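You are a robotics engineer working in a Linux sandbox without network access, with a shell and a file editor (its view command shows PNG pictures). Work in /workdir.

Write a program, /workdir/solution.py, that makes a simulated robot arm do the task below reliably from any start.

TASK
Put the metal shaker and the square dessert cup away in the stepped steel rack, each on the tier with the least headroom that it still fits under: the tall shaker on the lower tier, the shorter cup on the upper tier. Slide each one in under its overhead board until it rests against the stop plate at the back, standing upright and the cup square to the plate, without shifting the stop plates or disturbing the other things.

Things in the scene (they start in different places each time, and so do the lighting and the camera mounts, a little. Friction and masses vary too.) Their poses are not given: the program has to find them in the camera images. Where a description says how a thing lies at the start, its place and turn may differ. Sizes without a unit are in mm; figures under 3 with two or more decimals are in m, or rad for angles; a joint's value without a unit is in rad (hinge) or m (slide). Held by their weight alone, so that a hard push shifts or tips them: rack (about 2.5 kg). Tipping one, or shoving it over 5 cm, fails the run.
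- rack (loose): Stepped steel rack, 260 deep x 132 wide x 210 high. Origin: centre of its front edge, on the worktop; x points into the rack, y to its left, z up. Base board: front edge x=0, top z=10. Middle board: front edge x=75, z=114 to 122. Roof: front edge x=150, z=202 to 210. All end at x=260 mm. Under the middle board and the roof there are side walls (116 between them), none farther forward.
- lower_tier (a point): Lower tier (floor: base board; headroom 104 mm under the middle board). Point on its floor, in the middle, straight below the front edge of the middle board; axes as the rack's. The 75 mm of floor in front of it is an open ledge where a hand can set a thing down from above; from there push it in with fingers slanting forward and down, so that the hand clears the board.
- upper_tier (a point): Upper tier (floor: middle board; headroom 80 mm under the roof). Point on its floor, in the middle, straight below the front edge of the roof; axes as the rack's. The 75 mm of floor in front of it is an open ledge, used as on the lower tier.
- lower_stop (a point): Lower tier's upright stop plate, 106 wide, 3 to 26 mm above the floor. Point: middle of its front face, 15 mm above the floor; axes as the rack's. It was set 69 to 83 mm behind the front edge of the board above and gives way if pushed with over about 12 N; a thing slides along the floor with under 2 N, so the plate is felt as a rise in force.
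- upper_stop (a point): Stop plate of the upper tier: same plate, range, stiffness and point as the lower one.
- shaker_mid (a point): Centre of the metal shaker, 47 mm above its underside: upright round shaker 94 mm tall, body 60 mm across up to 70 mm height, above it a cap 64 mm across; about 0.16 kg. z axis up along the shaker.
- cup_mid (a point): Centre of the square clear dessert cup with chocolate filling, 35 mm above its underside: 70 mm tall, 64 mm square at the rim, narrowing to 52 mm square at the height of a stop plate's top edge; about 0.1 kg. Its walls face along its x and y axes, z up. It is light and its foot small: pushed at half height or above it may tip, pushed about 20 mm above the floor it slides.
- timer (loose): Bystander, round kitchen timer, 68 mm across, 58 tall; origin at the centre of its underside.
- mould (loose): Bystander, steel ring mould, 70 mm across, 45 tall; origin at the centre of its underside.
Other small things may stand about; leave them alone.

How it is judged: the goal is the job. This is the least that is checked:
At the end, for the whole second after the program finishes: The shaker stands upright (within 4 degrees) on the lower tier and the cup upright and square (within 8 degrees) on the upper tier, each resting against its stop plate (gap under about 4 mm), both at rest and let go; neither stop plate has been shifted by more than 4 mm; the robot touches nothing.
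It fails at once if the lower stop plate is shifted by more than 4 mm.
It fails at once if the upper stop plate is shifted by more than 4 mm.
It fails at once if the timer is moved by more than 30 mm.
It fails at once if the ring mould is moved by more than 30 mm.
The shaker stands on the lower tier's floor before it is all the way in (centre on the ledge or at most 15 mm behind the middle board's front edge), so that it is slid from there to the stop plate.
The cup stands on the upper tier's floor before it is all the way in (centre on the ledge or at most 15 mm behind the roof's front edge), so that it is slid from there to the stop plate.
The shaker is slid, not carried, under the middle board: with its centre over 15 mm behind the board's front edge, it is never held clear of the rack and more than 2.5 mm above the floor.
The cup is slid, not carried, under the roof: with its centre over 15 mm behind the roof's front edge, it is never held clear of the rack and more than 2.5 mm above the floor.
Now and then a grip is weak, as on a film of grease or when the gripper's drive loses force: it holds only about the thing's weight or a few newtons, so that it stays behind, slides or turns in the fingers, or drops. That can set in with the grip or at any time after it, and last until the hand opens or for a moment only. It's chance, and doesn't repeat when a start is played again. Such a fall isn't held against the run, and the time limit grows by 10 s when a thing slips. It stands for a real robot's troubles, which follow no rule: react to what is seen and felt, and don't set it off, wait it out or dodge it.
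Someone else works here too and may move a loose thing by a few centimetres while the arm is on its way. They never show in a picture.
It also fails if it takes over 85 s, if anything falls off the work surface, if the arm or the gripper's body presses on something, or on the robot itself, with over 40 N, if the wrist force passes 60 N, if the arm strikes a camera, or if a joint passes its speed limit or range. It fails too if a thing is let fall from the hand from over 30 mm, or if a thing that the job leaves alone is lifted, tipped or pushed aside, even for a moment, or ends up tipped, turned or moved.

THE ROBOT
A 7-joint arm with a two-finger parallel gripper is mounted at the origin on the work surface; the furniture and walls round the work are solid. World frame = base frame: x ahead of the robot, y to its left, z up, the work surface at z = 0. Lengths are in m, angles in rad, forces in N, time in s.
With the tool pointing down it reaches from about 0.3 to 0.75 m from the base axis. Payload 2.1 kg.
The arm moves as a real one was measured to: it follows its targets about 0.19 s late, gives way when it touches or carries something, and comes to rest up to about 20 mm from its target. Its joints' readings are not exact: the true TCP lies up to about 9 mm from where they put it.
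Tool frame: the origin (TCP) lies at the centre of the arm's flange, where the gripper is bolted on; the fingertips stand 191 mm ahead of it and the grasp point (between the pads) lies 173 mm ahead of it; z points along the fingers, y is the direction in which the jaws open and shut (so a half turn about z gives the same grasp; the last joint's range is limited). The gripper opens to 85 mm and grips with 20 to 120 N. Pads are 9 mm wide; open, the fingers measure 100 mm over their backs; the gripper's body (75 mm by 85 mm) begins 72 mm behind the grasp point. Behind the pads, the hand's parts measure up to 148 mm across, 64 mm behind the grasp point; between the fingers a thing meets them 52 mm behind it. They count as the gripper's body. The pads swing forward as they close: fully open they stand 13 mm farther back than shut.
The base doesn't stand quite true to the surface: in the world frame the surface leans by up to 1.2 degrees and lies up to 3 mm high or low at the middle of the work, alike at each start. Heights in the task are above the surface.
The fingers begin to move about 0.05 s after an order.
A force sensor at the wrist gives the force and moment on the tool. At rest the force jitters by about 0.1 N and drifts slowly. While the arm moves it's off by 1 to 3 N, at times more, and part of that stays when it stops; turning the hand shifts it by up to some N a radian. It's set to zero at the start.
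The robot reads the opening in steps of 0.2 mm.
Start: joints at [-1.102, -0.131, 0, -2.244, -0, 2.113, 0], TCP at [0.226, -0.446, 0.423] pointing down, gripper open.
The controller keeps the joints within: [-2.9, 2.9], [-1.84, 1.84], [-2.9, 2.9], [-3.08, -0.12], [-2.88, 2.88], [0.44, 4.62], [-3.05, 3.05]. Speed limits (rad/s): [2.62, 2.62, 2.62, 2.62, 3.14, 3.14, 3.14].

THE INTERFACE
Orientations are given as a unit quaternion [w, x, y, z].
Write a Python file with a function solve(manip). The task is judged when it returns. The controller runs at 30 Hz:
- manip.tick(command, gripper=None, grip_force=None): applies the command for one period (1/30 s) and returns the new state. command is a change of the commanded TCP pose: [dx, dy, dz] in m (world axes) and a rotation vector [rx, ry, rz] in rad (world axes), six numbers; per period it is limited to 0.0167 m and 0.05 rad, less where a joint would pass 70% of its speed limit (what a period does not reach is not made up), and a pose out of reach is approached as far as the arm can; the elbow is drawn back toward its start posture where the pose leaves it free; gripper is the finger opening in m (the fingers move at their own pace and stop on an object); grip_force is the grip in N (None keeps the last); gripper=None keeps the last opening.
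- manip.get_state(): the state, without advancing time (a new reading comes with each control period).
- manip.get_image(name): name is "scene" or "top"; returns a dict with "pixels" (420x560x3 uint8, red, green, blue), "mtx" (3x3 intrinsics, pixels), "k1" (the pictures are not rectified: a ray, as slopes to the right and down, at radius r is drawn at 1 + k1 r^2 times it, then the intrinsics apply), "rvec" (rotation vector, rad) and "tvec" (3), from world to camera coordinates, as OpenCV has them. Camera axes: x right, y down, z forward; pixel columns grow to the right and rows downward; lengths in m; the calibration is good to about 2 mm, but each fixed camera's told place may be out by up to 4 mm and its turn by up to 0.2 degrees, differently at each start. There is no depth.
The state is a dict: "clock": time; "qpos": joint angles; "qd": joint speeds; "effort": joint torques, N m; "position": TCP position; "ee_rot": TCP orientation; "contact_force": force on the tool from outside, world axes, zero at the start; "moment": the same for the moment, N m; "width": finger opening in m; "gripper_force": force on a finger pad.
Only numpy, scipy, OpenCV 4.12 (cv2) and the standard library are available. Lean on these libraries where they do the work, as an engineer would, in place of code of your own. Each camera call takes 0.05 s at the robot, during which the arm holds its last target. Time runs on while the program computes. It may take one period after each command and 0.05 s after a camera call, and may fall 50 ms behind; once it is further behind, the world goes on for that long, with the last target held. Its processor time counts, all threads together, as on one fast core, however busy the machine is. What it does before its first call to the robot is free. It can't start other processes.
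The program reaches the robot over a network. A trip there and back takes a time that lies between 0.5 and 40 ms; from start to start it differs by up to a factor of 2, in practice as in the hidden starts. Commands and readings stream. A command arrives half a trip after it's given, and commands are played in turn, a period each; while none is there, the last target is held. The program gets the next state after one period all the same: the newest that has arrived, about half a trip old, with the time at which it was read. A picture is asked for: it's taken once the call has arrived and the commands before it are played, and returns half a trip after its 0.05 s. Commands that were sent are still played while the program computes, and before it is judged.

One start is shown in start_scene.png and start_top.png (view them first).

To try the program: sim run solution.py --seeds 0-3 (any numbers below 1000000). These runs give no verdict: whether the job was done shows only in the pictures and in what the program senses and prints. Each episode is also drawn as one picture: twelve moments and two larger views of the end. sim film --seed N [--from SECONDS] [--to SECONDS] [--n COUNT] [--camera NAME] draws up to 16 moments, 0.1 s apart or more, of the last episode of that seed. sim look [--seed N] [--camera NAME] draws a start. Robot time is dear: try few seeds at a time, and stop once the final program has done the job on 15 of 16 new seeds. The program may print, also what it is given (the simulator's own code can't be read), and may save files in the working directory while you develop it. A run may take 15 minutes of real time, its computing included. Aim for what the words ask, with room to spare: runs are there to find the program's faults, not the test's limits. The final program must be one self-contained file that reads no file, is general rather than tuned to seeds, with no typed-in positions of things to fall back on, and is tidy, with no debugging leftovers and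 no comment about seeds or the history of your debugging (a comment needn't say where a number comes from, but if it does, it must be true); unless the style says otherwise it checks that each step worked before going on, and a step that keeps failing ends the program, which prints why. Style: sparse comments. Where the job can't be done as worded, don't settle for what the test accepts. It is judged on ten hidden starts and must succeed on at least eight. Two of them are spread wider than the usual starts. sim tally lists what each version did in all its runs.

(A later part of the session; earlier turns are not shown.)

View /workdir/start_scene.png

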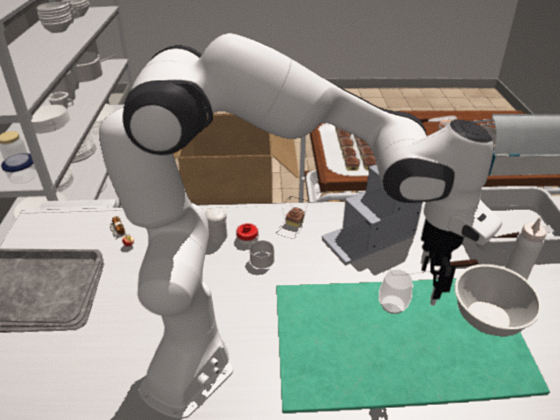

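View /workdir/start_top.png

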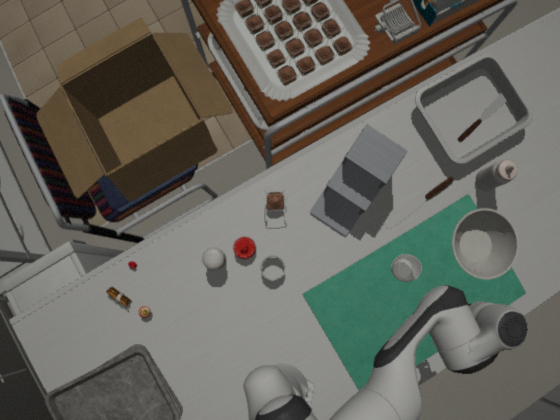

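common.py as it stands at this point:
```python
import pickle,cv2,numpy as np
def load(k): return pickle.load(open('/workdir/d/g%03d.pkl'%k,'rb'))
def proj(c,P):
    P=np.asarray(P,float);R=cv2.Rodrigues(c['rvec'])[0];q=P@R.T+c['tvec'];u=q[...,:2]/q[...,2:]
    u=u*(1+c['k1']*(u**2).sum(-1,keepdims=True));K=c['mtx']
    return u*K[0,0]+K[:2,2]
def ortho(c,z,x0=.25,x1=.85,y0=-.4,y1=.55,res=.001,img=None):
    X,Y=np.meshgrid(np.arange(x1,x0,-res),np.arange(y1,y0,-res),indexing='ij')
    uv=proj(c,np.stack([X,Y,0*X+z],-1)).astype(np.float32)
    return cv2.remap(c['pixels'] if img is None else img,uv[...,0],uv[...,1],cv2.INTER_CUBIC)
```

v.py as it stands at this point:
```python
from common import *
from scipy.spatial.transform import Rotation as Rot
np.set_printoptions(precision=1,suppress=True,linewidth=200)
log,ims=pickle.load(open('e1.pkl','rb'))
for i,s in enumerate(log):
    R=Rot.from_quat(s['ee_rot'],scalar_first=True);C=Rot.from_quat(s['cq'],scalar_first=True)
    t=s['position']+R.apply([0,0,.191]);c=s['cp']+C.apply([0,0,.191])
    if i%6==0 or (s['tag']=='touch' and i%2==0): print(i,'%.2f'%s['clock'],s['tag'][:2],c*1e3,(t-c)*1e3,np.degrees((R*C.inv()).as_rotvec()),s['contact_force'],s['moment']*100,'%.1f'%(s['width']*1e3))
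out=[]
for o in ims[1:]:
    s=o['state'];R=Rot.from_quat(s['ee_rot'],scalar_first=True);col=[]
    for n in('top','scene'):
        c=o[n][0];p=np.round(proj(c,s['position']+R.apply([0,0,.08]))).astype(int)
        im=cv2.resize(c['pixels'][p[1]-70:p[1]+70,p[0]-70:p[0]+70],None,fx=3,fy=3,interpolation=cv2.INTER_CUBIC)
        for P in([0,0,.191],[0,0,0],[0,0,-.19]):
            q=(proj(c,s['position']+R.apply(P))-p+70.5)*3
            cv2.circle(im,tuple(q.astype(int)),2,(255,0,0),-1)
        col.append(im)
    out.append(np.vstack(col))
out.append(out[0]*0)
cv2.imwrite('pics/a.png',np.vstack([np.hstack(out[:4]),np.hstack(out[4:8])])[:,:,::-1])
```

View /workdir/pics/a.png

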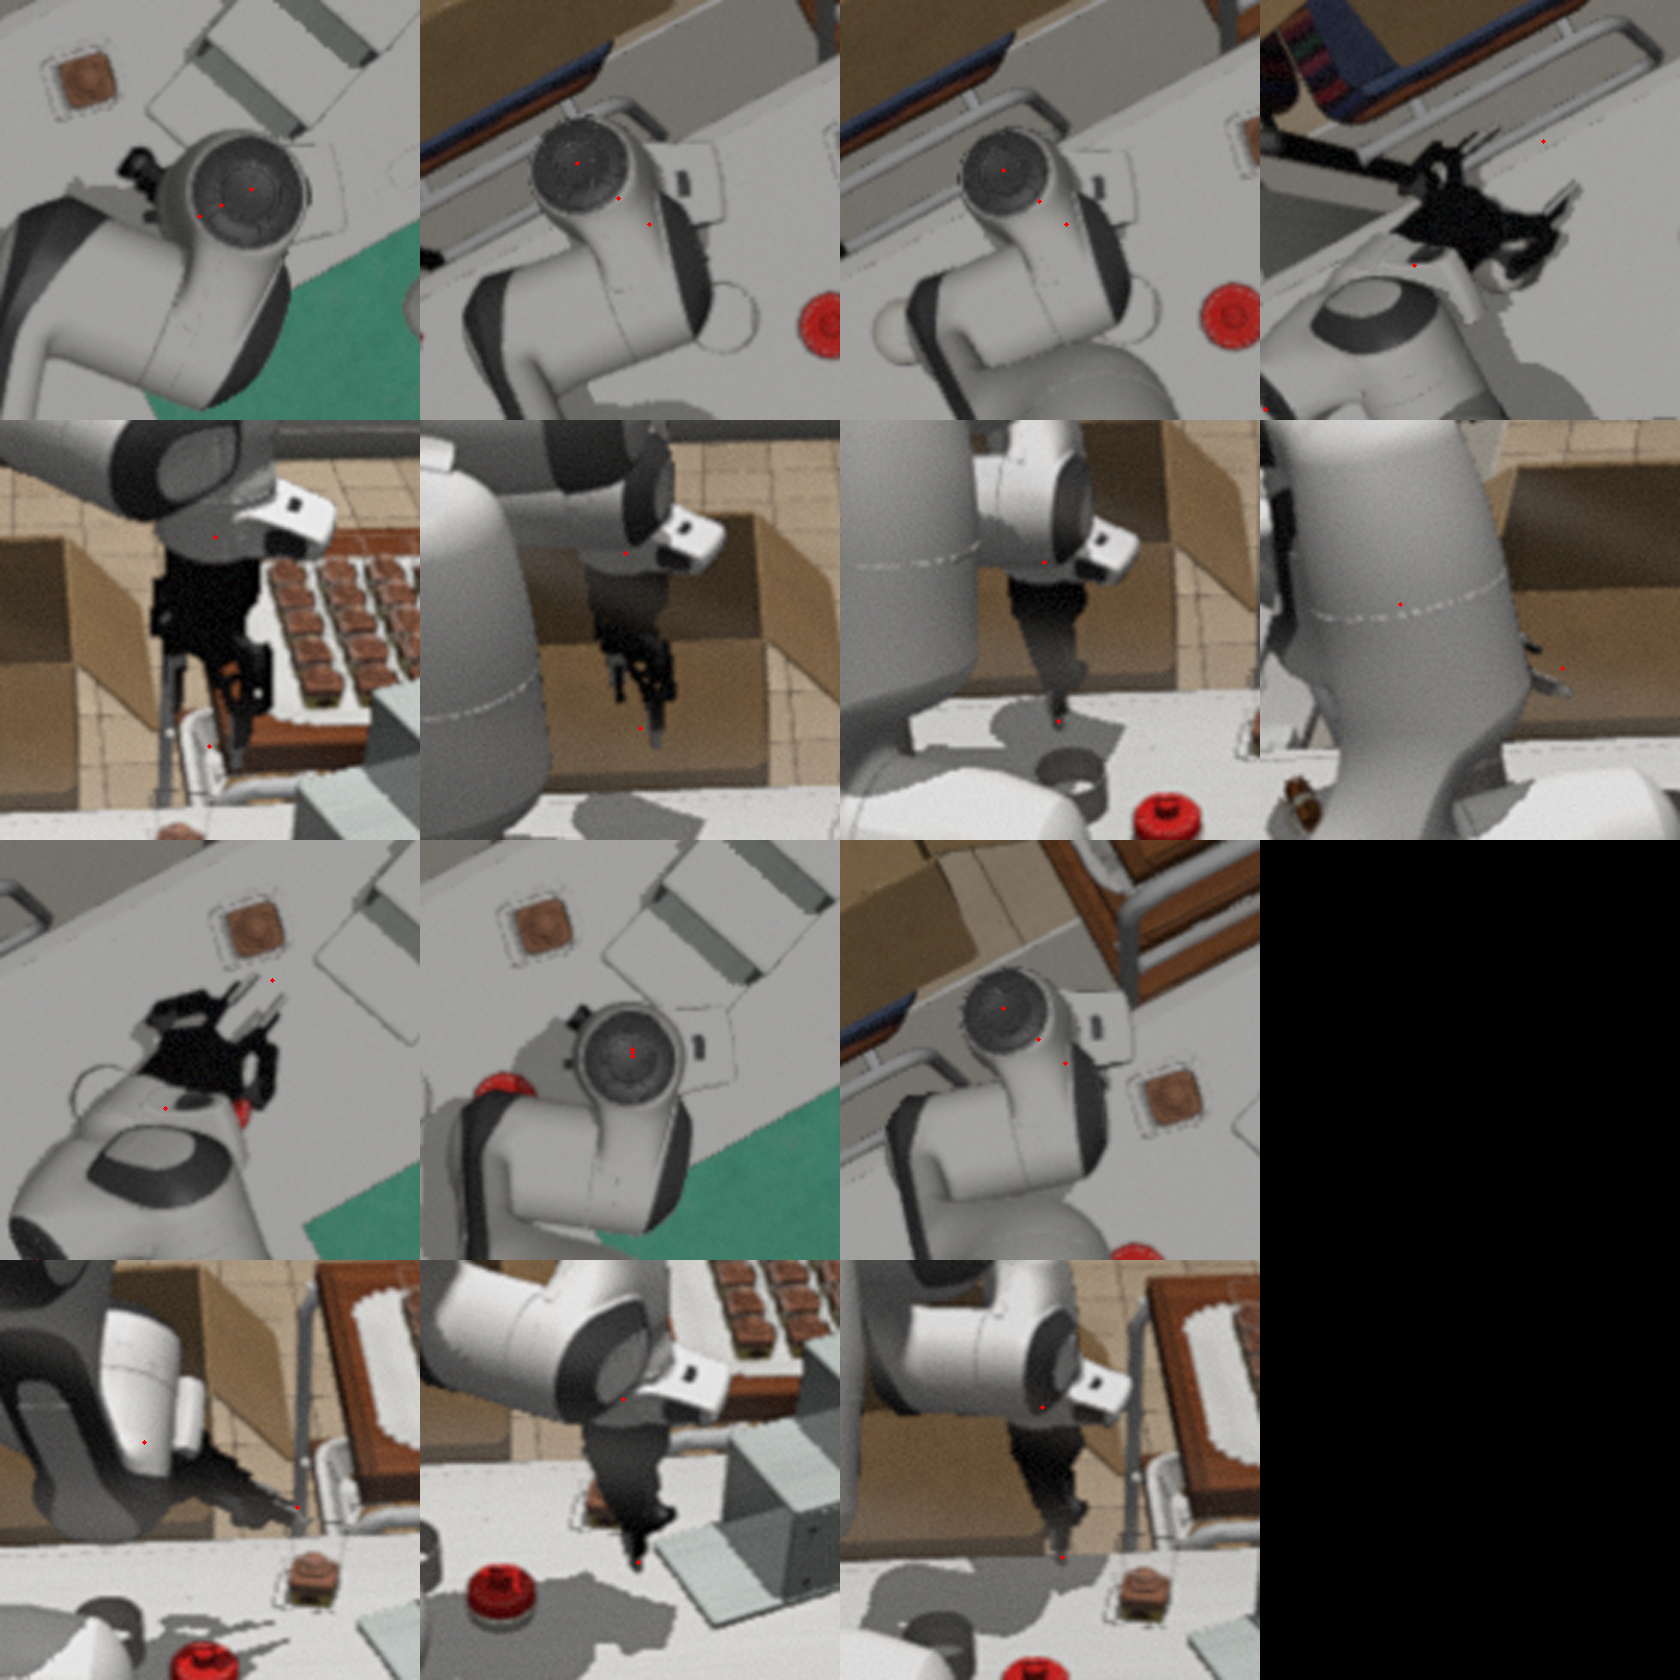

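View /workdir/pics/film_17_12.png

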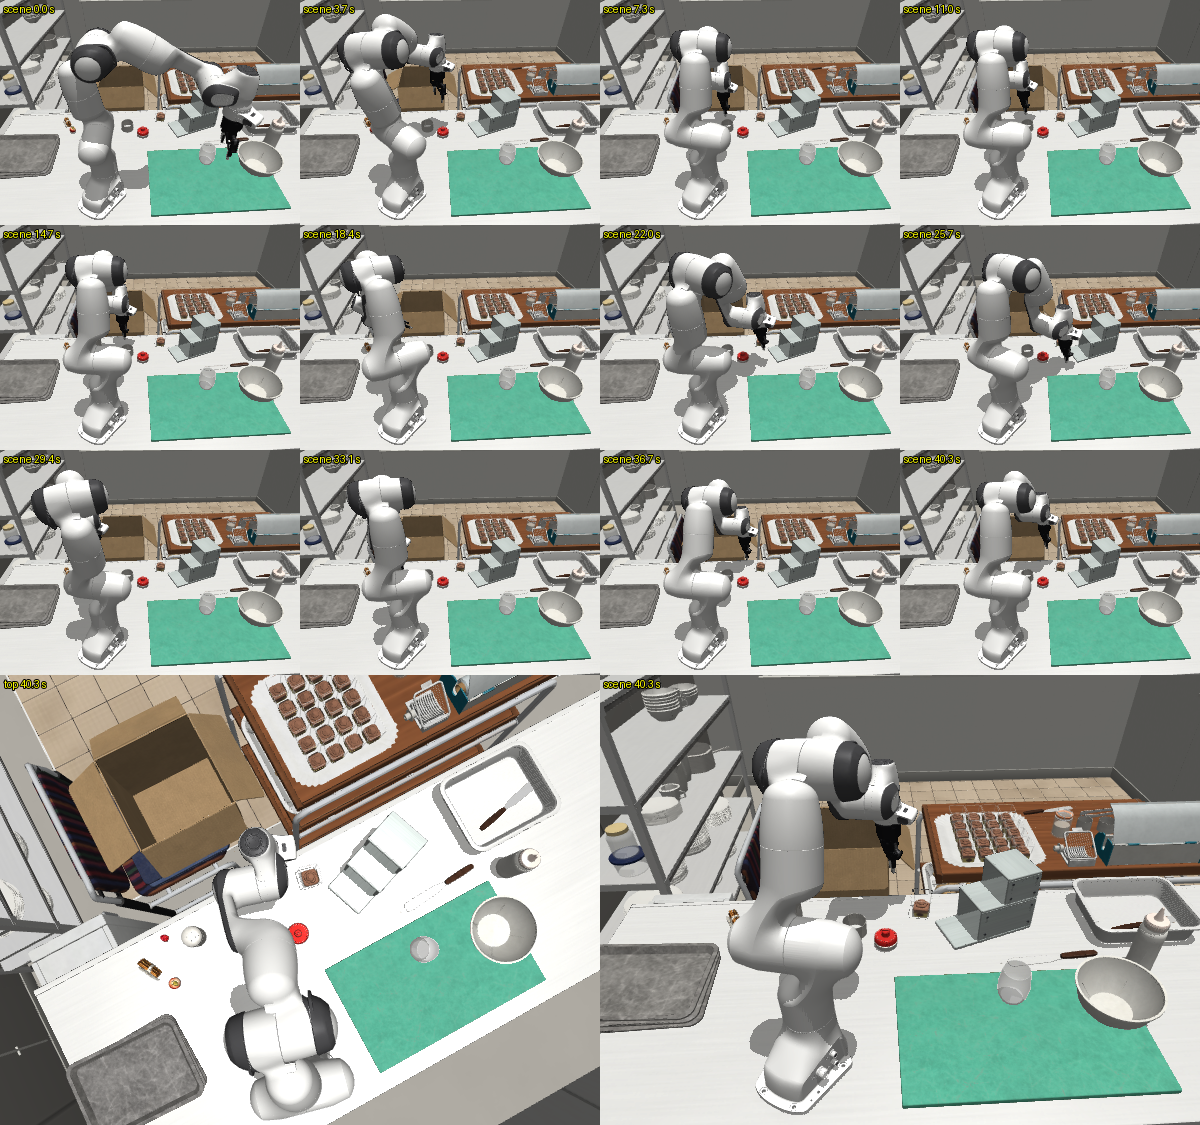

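```bash
cd /workdir; cat > kin.py <<'E'
import numpy as np
from scipy.spatial.transform import Rotation as Rot
DH=[(0,.333,0),(0,0,-1),(0,.316,1),(.0825,0,1),(-.0825,.384,-1),(0,0,1),(.088,0,1)]
Q0=np.array([-1.102,-.131,0,-2.244,0,2.113,0])
def frames(q):
    T=np.eye(4);out=[]
    for (a,d,k),t in zip(DH,q):
        ca,sa=(1,0) if k==0 else (0,k);c,s=np.cos(t),np.sin(t)
        T=T@np.array([[c,-s,0,a],[s*ca,c*ca,-sa,-sa*d],[s*sa,c*sa,ca,ca*d],[0,0,0,1]]);out.append(T)
    F=T.copy();F[:3,3]+=.107*F[:3,2];return np.array(out+[F])
def jac(F):
    z=F[:7,:3,2];return np.vstack([np.cross(z,F[7,:3,3]-F[:7,:3,3]).T,z.T])
def hand(yaw,tilt=0): return Rot.from_euler('z',yaw)*Rot.from_euler('y',-tilt)*Rot.from_euler('x',np.pi)
E
cat > v.py <<'E'
from common import *
from kin import *
np.set_printoptions(precision=2,suppress=True,linewidth=200)
log,ims=pickle.load(open('e1.pkl','rb'))
for i in list(range(0,190,30))+list(range(450,720,12)):
    s=log[i];F=frames(s['qpos']);R=Rot.from_quat(s['ee_rot'],scalar_first=True)
    J=jac(F);n=np.linalg.svd(J)[2][-1];n*=np.sign(n[2])
    print(i,s['qpos'],s['qd'],(F[7,:3,3]-s['position'])*1e3,(R.inv()*Rot.from_matrix(F[7,:3,:3])).as_rotvec(),'%.2f'%(n@(Q0-s['qpos'])),'%.2f'%(n@s['qd']))
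E
python3 v.py
```

```text
0 [-1.1  -0.13 -0.   -2.24 -0.    2.11 -0.  ] [ 0.  0. -0.  0.  0. -0.  0.] [ 0.   -0.    0.03] [-0.  0.  0.] 0.00 -0.00
30 [-0.87 -0.34  0.18 -2.41  0.08  2.07  0.08] [ 0.6  -0.44  0.47 -0.21  0.23 -0.16  0.33] [-0.   -0.    0.03] [-0.  0.  0.] 0.03 -0.10
60 [-0.57 -0.41  0.3  -2.42  0.13  2.04  0.23] [ 0.11  0.02 -0.12 -0.    0.    0.    0.01] [-0.    0.    0.03] [-0.  0. -0.] 0.17 -0.15
90 [-0.4  -0.37  0.27 -2.42  0.12  2.06  0.38] [ 0.36  0.18  0.29 -0.08 -0.    0.28  0.6 ] [-0.   -0.    0.03] [-0.  0.  0.] 0.35 -0.22
120 [-0.07  0.03  0.47 -2.31 -0.01  2.33  0.99] [ 0.16  0.11 -0.14  0.08 -0.02  0.    0.04] [ 0.   -0.    0.03] [-0.  0. -0.] 0.37 -0.21
150 [ 0.07  0.05  0.32 -2.31 -0.01  2.35  0.99] [ 0.12  0.14 -0.12 -0.   -0.05  0.16  0.03] [ 0.   -0.    0.03] [-0.  0. -0.] 0.56 -0.17
180 [ 0.18  0.28  0.2  -2.34 -0.09  2.59  1.04] [ 0.08  0.   -0.07  0.    0.    0.01 -0.  ] [ 0.   -0.    0.03] [-0.  0. -0.] 0.43 -0.09
450 [ 0.43  0.17  0.02 -2.26 -0.02  2.44  1.05] [ 0.14 -0.36  0.02  0.27  0.01 -0.58  0.11] [-0.    0.    0.03] [-0.  0. -0.] 0.90 -0.07
462 [ 0.46  0.11  0.02 -2.22 -0.02  2.35  1.07] [ 0.01 -0.   -0.   -0.    0.   -0.    0.04] [-0.    0.    0.03] [-0.  0. -0.] 0.99 -0.00
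474 [ 0.52  0.11  0.02 -2.25 -0.26  2.4   1.32] [ 0.33 -0.    0.03 -0.19 -1.39  0.26  1.4 ] [-0.    0.    0.03] [-0.  0. -0.] 0.99 0.04
486 [ 0.7   0.13  0.04 -2.31 -0.89  2.37  1.99] [ 0.5   0.23  0.03 -0.   -1.24 -0.5   1.45] [-0.01  0.01  0.02] [-0.  0. -0.] 1.04 -0.08
498 [ 0.85  0.24  0.04 -2.27 -1.15  2.18  2.32] [ 0.17  0.19 -0.01  0.12 -0.17 -0.25  0.27] [-0.02  0.01  0.02] [-0.  0. -0.] 1.03 -0.05
510 [ 0.88  0.26  0.01 -2.25 -1.16  2.16  2.34] [ 0.07  0.   -0.08  0.01  0.    0.    0.  ] [-0.02  0.01  0.02] [-0.  0. -0.] 1.05 -0.10
522 [ 0.92  0.26 -0.03 -2.25 -1.16  2.16  2.34] [ 0.02  0.   -0.02 -0.   -0.   -0.    0.  ] [-0.02  0.01  0.02] [-0.  0. -0.] 1.10 -0.02
534 [ 0.93  0.26 -0.05 -2.26 -1.17  2.16  2.34] [-0.   -0.03 -0.16 -0.11 -0.14 -0.    0.01] [-0.02  0.01  0.02] [-0.  0. -0.] 1.13 -0.09
546 [ 0.87  0.13 -0.17 -2.44 -1.34  2.24  2.36] [-0.42 -0.59 -0.37 -0.66 -0.69  0.38  0.  ] [-0.02  0.01  0.02] [-0.  0. -0.] 1.39 0.05
558 [ 0.65 -0.1  -0.32 -2.66 -1.65  2.4   2.36] [-0.54 -0.44 -0.3  -0.35 -0.69  0.37 -0.02] [-0.02  0.01  0.02] [-0.  0. -0.] 1.47 0.17
570 [ 0.51 -0.19 -0.36 -2.72 -1.79  2.49  2.34] [-0.1  -0.05 -0.   -0.03 -0.06  0.07 -0.02] [-0.02  0.01  0.02] [-0.  0. -0.] 1.32 0.08
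582 [ 0.47 -0.2  -0.33 -2.73 -1.79  2.5   2.34] [-0.11  0.    0.11 -0.    0.    0.02  0.  ] [-0.02  0.01  0.02] [-0.  0. -0.] 1.26 0.15
594 [ 0.43 -0.2  -0.29 -2.73 -1.79  2.51  2.34] [-0.06  0.    0.05  0.   -0.    0.02  0.  ] [-0.02  0.01  0.02] [-0.  0. -0.] 1.20 0.08
606 [ 0.36 -0.2  -0.28 -2.73 -1.75  2.61  2.25] [-0.29 -0.   -0.1  -0.    0.56  0.54 -0.78] [-0.02  0.01  0.02] [-0.  0. -0.] 1.15 0.19
618 [ 0.28 -0.18 -0.42 -2.73 -1.17  2.82  1.56] [ 0.01  0.14 -0.42 -0.02  2.08  0.23 -2.25] [-0.01  0.01  0.02] [-0.  0. -0.] 1.48 0.26
630 [ 0.38 -0.09 -0.58 -2.71 -0.34  2.81  0.74] [ 0.08  0.32 -0.12  0.2   1.53 -0.27 -1.48] [-0.    0.    0.03] [-0.  0. -0.] 1.55 0.35
642 [ 0.37 -0.01 -0.57 -2.65 -0.11  2.74  0.51] [-0.13  0.05  0.17  0.04  0.03 -0.02 -0.01] [-0.    0.    0.03] [-0.  0. -0.] 1.45 0.21
654 [ 0.31 -0.   -0.5  -2.64 -0.11  2.74  0.51] [-0.17  0.    0.17 -0.    0.   -0.   -0.  ] [-0.    0.    0.03] [-0.  0. -0.] 1.35 0.24
666 [ 0.24 -0.   -0.44 -2.64 -0.11  2.74  0.51] [-0.14  0.03  0.11  0.    0.05  0.   -0.08] [-0.    0.    0.03] [-0.  0. -0.] 1.26 0.17
678 [ 0.16  0.06 -0.4  -2.67 -0.05  2.79  0.43] [-0.19  0.17  0.11 -0.06  0.06  0.17 -0.12] [-0.    0.    0.03] [-0.  0. -0.] 1.13 0.19
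690 [ 0.11  0.08 -0.35 -2.67 -0.05  2.81  0.42] [-0.11  0.    0.11 -0.   -0.    0.    0.  ] [-0.    0.    0.03] [-0.  0. -0.] 1.04 0.15
702 [ 0.06  0.08 -0.31 -2.67 -0.05  2.81  0.42] [-0.1  -0.    0.1  -0.   -0.    0.01  0.  ] [-0.    0.    0.03] [-0.  0. -0.] 0.98 0.14
714 [ 0.03  0.09 -0.27 -2.67 -0.05  2.82  0.42] [-0.09  0.06  0.09  0.   -0.    0.06 -0.  ] [-0.    0.    0.03] [-0.  0. -0.] 0.92 0.12
```

```bash
cd /workdir; cat >> kin.py <<'E'
VM=np.array([2.62]*4+[3.14]*3)
def follow(q,tips,Rs,k=.35):
    out=[]
    for t,R in zip(tips,Rs):
        p=t-R.apply([0,0,.191])
        F=frames(q);J=jac(F);Ji=J.T@np.linalg.inv(J@J.T+1e-4*np.eye(6))
        d=np.zeros(7);d[2]=-q[2]*2*k/30
        q=q+d-Ji@(J@d)
        for _ in range(2):
            F=frames(q);J=jac(F);e=np.r_[p-F[7,:3,3],(R*Rot.from_matrix(F[7,:3,:3]).inv()).as_rotvec()]
            q=q+J.T@np.linalg.solve(J@J.T+1e-4*np.eye(6),e)
        out.append(q)
    return np.array(out)
def seg(q,t,R,T,hold=.5):
    F=frames(q)[7];R0=Rot.from_matrix(F[:3,:3]);t0=F[:3,3]+.191*F[:3,2];rv=(R*R0.inv()).as_rotvec();n=int(T*30)
    u=np.minimum(np.arange(1,n+1+int(hold*30))/n,1);u=u**3*(10-15*u+6*u*u)
    return follow(q,[t0+(np.array(t)-t0)*a for a in u],[Rot.from_rotvec(rv*a)*R0 for a in u])
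E
cat > v.py <<'E'
from kin import *
np.set_printoptions(precision=2,suppress=True,linewidth=200)
q=Q0
for a in [([.42,-.1,.27],hand(-.6),1.6,.8),([.48,.2,.14],hand(-.6),1.6,.8),([.48,.2,.03],hand(-.6),1,10),([.48,.3,.12],hand(-.6,.9),1.5,.8),([.5,-.02,.16],hand(-.6,.9),1.6,.8),([.44,-.1,.06],hand(-.6,.0),1.6,.8)]:
    q=seg(q,*a)[-1];print(q)
for x,y in((.44,-.1),(.44,-.2),(.52,-.1),(.52,-.2)):
 for yaw in(-.3,-.55,-.8):
  d=np.array([np.cos(yaw),np.sin(yaw),0]);o=np.array([x,y,0])
  for x0,z0,z1 in((.03,.08,.035),(.1,.17,.145)):
    q=seg(Q0,o+d*x0+[0,0,z0],hand(yaw),3,3)[-1]
    Q=seg(q,o+d*(x0-.05)+[0,0,z1],hand(yaw,.9),2);Q2=seg(Q[-1],o+d*(x0+.07)+[0,0,z1],hand(yaw,.9),4);Q3=seg(Q2[-1],o+d*(x0-.05)+[0,0,.2],hand(yaw,0),2)
    print(x,y,yaw,z1,q,Q[-1],Q2[-1],Q3[-1],'%.2f %.2f'%((abs(np.diff(Q,axis=0))*30/VM).max(),(abs(np.diff(Q3,axis=0))*30/VM).max()))
E
python3 v.py
```

```text
[-0.54 -0.39  0.28 -2.38  0.12  2.01  0.27]
[ 0.02  0.05  0.37 -2.29 -0.03  2.34  1.01]
[ 0.38  0.27  0.01 -2.33 -0.01  2.6   1.  ]
[ 0.96  0.27 -0.06 -2.24 -1.17  2.15  2.36]
[ 0.39 -0.21 -0.26 -2.74 -1.81  2.53  2.32]
[ 0.15  0.04 -0.37 -2.56  0.03  2.6   0.35]
0.44 -0.1 -0.3 0.035 [-0.32  0.07  0.09 -2.46 -0.01  2.52  0.08] [-0.46  0.03  0.28 -2.9  -2.99  2.45  3.09] [-0.28  0.25  0.05 -2.53 -3.01  2.6   3.07] [ 0.81  0.54 -1.35 -1.94 -2.56  4.28  2.68] 4.63 7.83
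0.44 -0.1 -0.3 0.145 [-0.33  0.09  0.09 -2.15 -0.01  2.24  0.07] [-0.73  0.11  0.62 -2.99  0.24  4.   -0.1 ] [-0.29  0.27  0.11 -2.63  0.18  3.81 -0.09] [ 1.41  0.61 -1.77 -2.24  0.67  2.01 -0.42] 1.39 9.69
0.44 -0.1 -0.55 0.035 [-0.34  0.06  0.1  -2.46 -0.01  2.52  0.31] [-0.18  0.05  0.15 -2.87 -2.51  2.42  2.97] [-0.2   0.25 -0.   -2.54 -2.63  2.57  2.92] [ 0.03 -0.31 -0.23 -2.5  -0.09  2.2   0.41] 2.08 2.02
0.44 -0.1 -0.55 0.145 [-0.37  0.08  0.09 -2.16 -0.01  2.24  0.27] [-0.53 -0.19  0.32 -2.71 -2.4   2.81  2.69] [-0.36  0.11  0.05 -2.35 -2.42  2.86  2.58] [-0.18 -0.1  -0.08 -2.29 -0.01  2.2   0.3 ] 1.96 1.54
0.44 -0.1 -0.8 0.035 [-0.36  0.06  0.1  -2.47 -0.01  2.53  0.55] [-0.07  0.1   0.17 -2.81 -2.06  2.36  2.86] [-0.15  0.25 -0.02 -2.54 -2.26  2.5   2.8 ] [-0.01 -0.3  -0.19 -2.5  -0.07  2.2   0.65] 1.27 1.27
0.44 -0.1 -0.8 0.145 [-0.41  0.05  0.09 -2.2  -0.01  2.25  0.48] [-0.44 -0.19  0.31 -2.74 -1.91  2.65  2.45] [-0.34  0.08  0.02 -2.43 -2.05  2.72  2.4 ] [-0.2  -0.11 -0.08 -2.31 -0.01  2.2   0.53] 0.96 0.99
0.44 -0.2 -0.3 0.035 [-0.49  0.14  0.07 -2.35 -0.02  2.49 -0.11] [-0.42  0.09 -0.07 -2.8   2.89  2.49 -3.06] [-0.42  0.31 -0.   -2.42  2.93  2.64 -3.03] [-1.13  0.43  0.91 -1.78  2.76  4.26 -2.94] 5.02 3.26
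0.44 -0.2 -0.3 0.145 [-0.47  0.18  0.07 -2.03 -0.02  2.21 -0.09] [-0.28 -0.09 -0.14 -2.58  2.82  2.88 -2.91] [-0.36  0.22 -0.02 -2.18  2.78  2.97 -2.83] [-0.9   0.65  0.76 -1.43  2.69  4.39 -2.94] 3.18 2.67
0.44 -0.2 -0.55 0.035 [-0.51  0.14  0.07 -2.35 -0.02  2.49  0.13] [-0.47  0.09  0.1  -2.8  -2.9   2.49  3.05] [-0.44  0.31  0.01 -2.42 -2.93  2.64  3.03] [ 0.26  0.43 -0.88 -1.78 -2.78  4.25  2.95] 4.46 3.16
0.44 -0.2 -0.55 0.145 [-0.51  0.18  0.07 -2.03 -0.01  2.21  0.11] [-0.67 -0.09  0.23 -2.58 -2.84  2.88  2.94] [-0.52  0.22  0.04 -2.18 -2.78  2.97  2.82] [ 0.05  0.65 -0.76 -1.43 -2.69  4.39  2.93] 3.44 2.75
0.44 -0.2 -0.8 0.035 [-0.52  0.14  0.07 -2.35 -0.02  2.49  0.36] [-0.25  0.11  0.02 -2.77 -2.43  2.45  2.92] [-0.38  0.31 -0.03 -2.43 -2.54  2.6   2.87] [-0.25 -0.2  -0.15 -2.4  -0.04  2.2   0.42] 1.79 1.76
0.44 -0.2 -0.8 0.145 [-0.55  0.16  0.06 -2.05 -0.01  2.21  0.32] [-0.54 -0.1   0.13 -2.63 -2.26  2.76  2.56] [-0.53  0.18  0.   -2.27 -2.29  2.85  2.48] [-0.47 -0.01  0.01 -2.19  0.    2.18  0.34] 1.40 1.29
0.52 -0.1 -0.3 0.035 [-0.3   0.26  0.1  -2.18 -0.04  2.44  0.13] [ 0.54  0.73 -0.59 -2.82  0.04  4.27  0.51] [ 0.06  0.66 -0.21 -2.49  0.1   4.02  0.16] [ 0.49 -0.09 -0.66 -2.26 -0.06  2.19  0.16] 2.23 1.87
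0.52 -0.1 -0.3 0.145 [-0.29  0.31  0.09 -1.84 -0.03  2.15  0.11] [-0.24  0.04  0.03 -2.43 -2.83  2.91  2.89] [-0.23  0.34 -0.02 -2.   -2.76  3.03  2.8 ] [ 0.03  0.78 -0.44 -1.08 -2.83  4.49  3.07] 3.15 0.86
0.52 -0.1 -0.55 0.035 [-0.31  0.25  0.1  -2.19 -0.04  2.44  0.37] [ 0.11  0.2  -0.14 -2.63 -2.45  2.52  2.92] [-0.13  0.4  -0.06 -2.28 -2.52  2.66  2.83] [-0.14 -0.06 -0.03 -2.25 -0.    2.19  0.38] 1.94 1.69
0.52 -0.1 -0.55 0.145 [-0.33  0.29  0.09 -1.86 -0.03  2.16  0.32] [-0.17  0.02 -0.02 -2.49 -2.25  2.78  2.52] [-0.26  0.3  -0.03 -2.11 -2.21  2.89  2.39] [-0.36  0.13  0.14 -2.02 -0.02  2.14  0.34] 1.34 1.13
0.52 -0.1 -0.8 0.035 [-0.32  0.25  0.1  -2.2  -0.04  2.44  0.61] [ 0.16  0.24 -0.09 -2.58 -2.01  2.44  2.77] [-0.09  0.4  -0.06 -2.3  -2.13  2.57  2.68] [-0.19 -0.06  0.02 -2.25  0.    2.19  0.63] 1.09 1.07
0.52 -0.1 -0.8 0.145 [-0.36  0.27  0.08 -1.9  -0.03  2.17  0.53] [-0.13  0.02  0.03 -2.51 -1.84  2.59  2.36] [-0.25  0.26 -0.03 -2.19 -1.88  2.72  2.26] [-0.35  0.11  0.11 -2.04 -0.01  2.15  0.57] 0.86 0.80
0.52 -0.2 -0.3 0.035 [-0.44  0.33  0.08 -2.08 -0.04  2.4  -0.04] [-0.61  0.62  0.17 -2.74 -0.08  4.24 -0.15] [-0.46  0.67  0.06 -2.4  -0.09  3.97 -0.04] [-0.66  0.01  0.29 -2.16 -0.    2.17 -0.07] 0.57 0.83
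0.52 -0.2 -0.3 0.145 [-0.42  0.39  0.08 -1.72 -0.03  2.11 -0.04] [-1.09  0.32  0.74 -2.68  0.11  3.82 -0.31] [-0.55  0.46  0.19 -2.29 -0.02  3.63 -0.09] [-0.48  0.21  0.12 -1.9  -0.03  2.11 -0.04] 2.09 0.47
0.52 -0.2 -0.55 0.035 [-0.45  0.33  0.08 -2.08 -0.04  2.4   0.2 ] [ 0.56  0.79 -0.74 -2.75  0.07  4.13  0.68] [-0.01  0.7  -0.29 -2.4   0.18  3.94  0.21] [ 0.26  0.02 -0.62 -2.16  0.01  2.17  0.18] 1.90 1.07
0.52 -0.2 -0.55 0.145 [-0.46  0.39  0.07 -1.72 -0.03  2.11  0.17] [-0.27  0.1  -0.12 -2.36 -2.62  2.9   2.75] [-0.39  0.4  -0.07 -1.93 -2.5   3.04  2.58] [-0.15  1.   -0.68 -0.75 -2.58  4.66  3.1 ] 2.46 2.10
0.52 -0.2 -0.8 0.035 [-0.46  0.32  0.08 -2.09 -0.04  2.4   0.44] [ 0.06  0.26 -0.26 -2.53 -2.32  2.55  2.87] [-0.28  0.45 -0.09 -2.19 -2.37  2.68  2.74] [-0.42  0.02  0.07 -2.16 -0.    2.17  0.45] 1.72 1.33
0.52 -0.2 -0.8 0.145 [-0.49  0.37  0.06 -1.75 -0.03  2.12  0.39] [-0.25  0.08 -0.1  -2.42 -2.09  2.74  2.43] [-0.43  0.35 -0.04 -2.05 -2.03  2.86  2.27] [-0.59  0.2   0.2  -1.91 -0.05  2.11  0.43] 1.13 0.90
```

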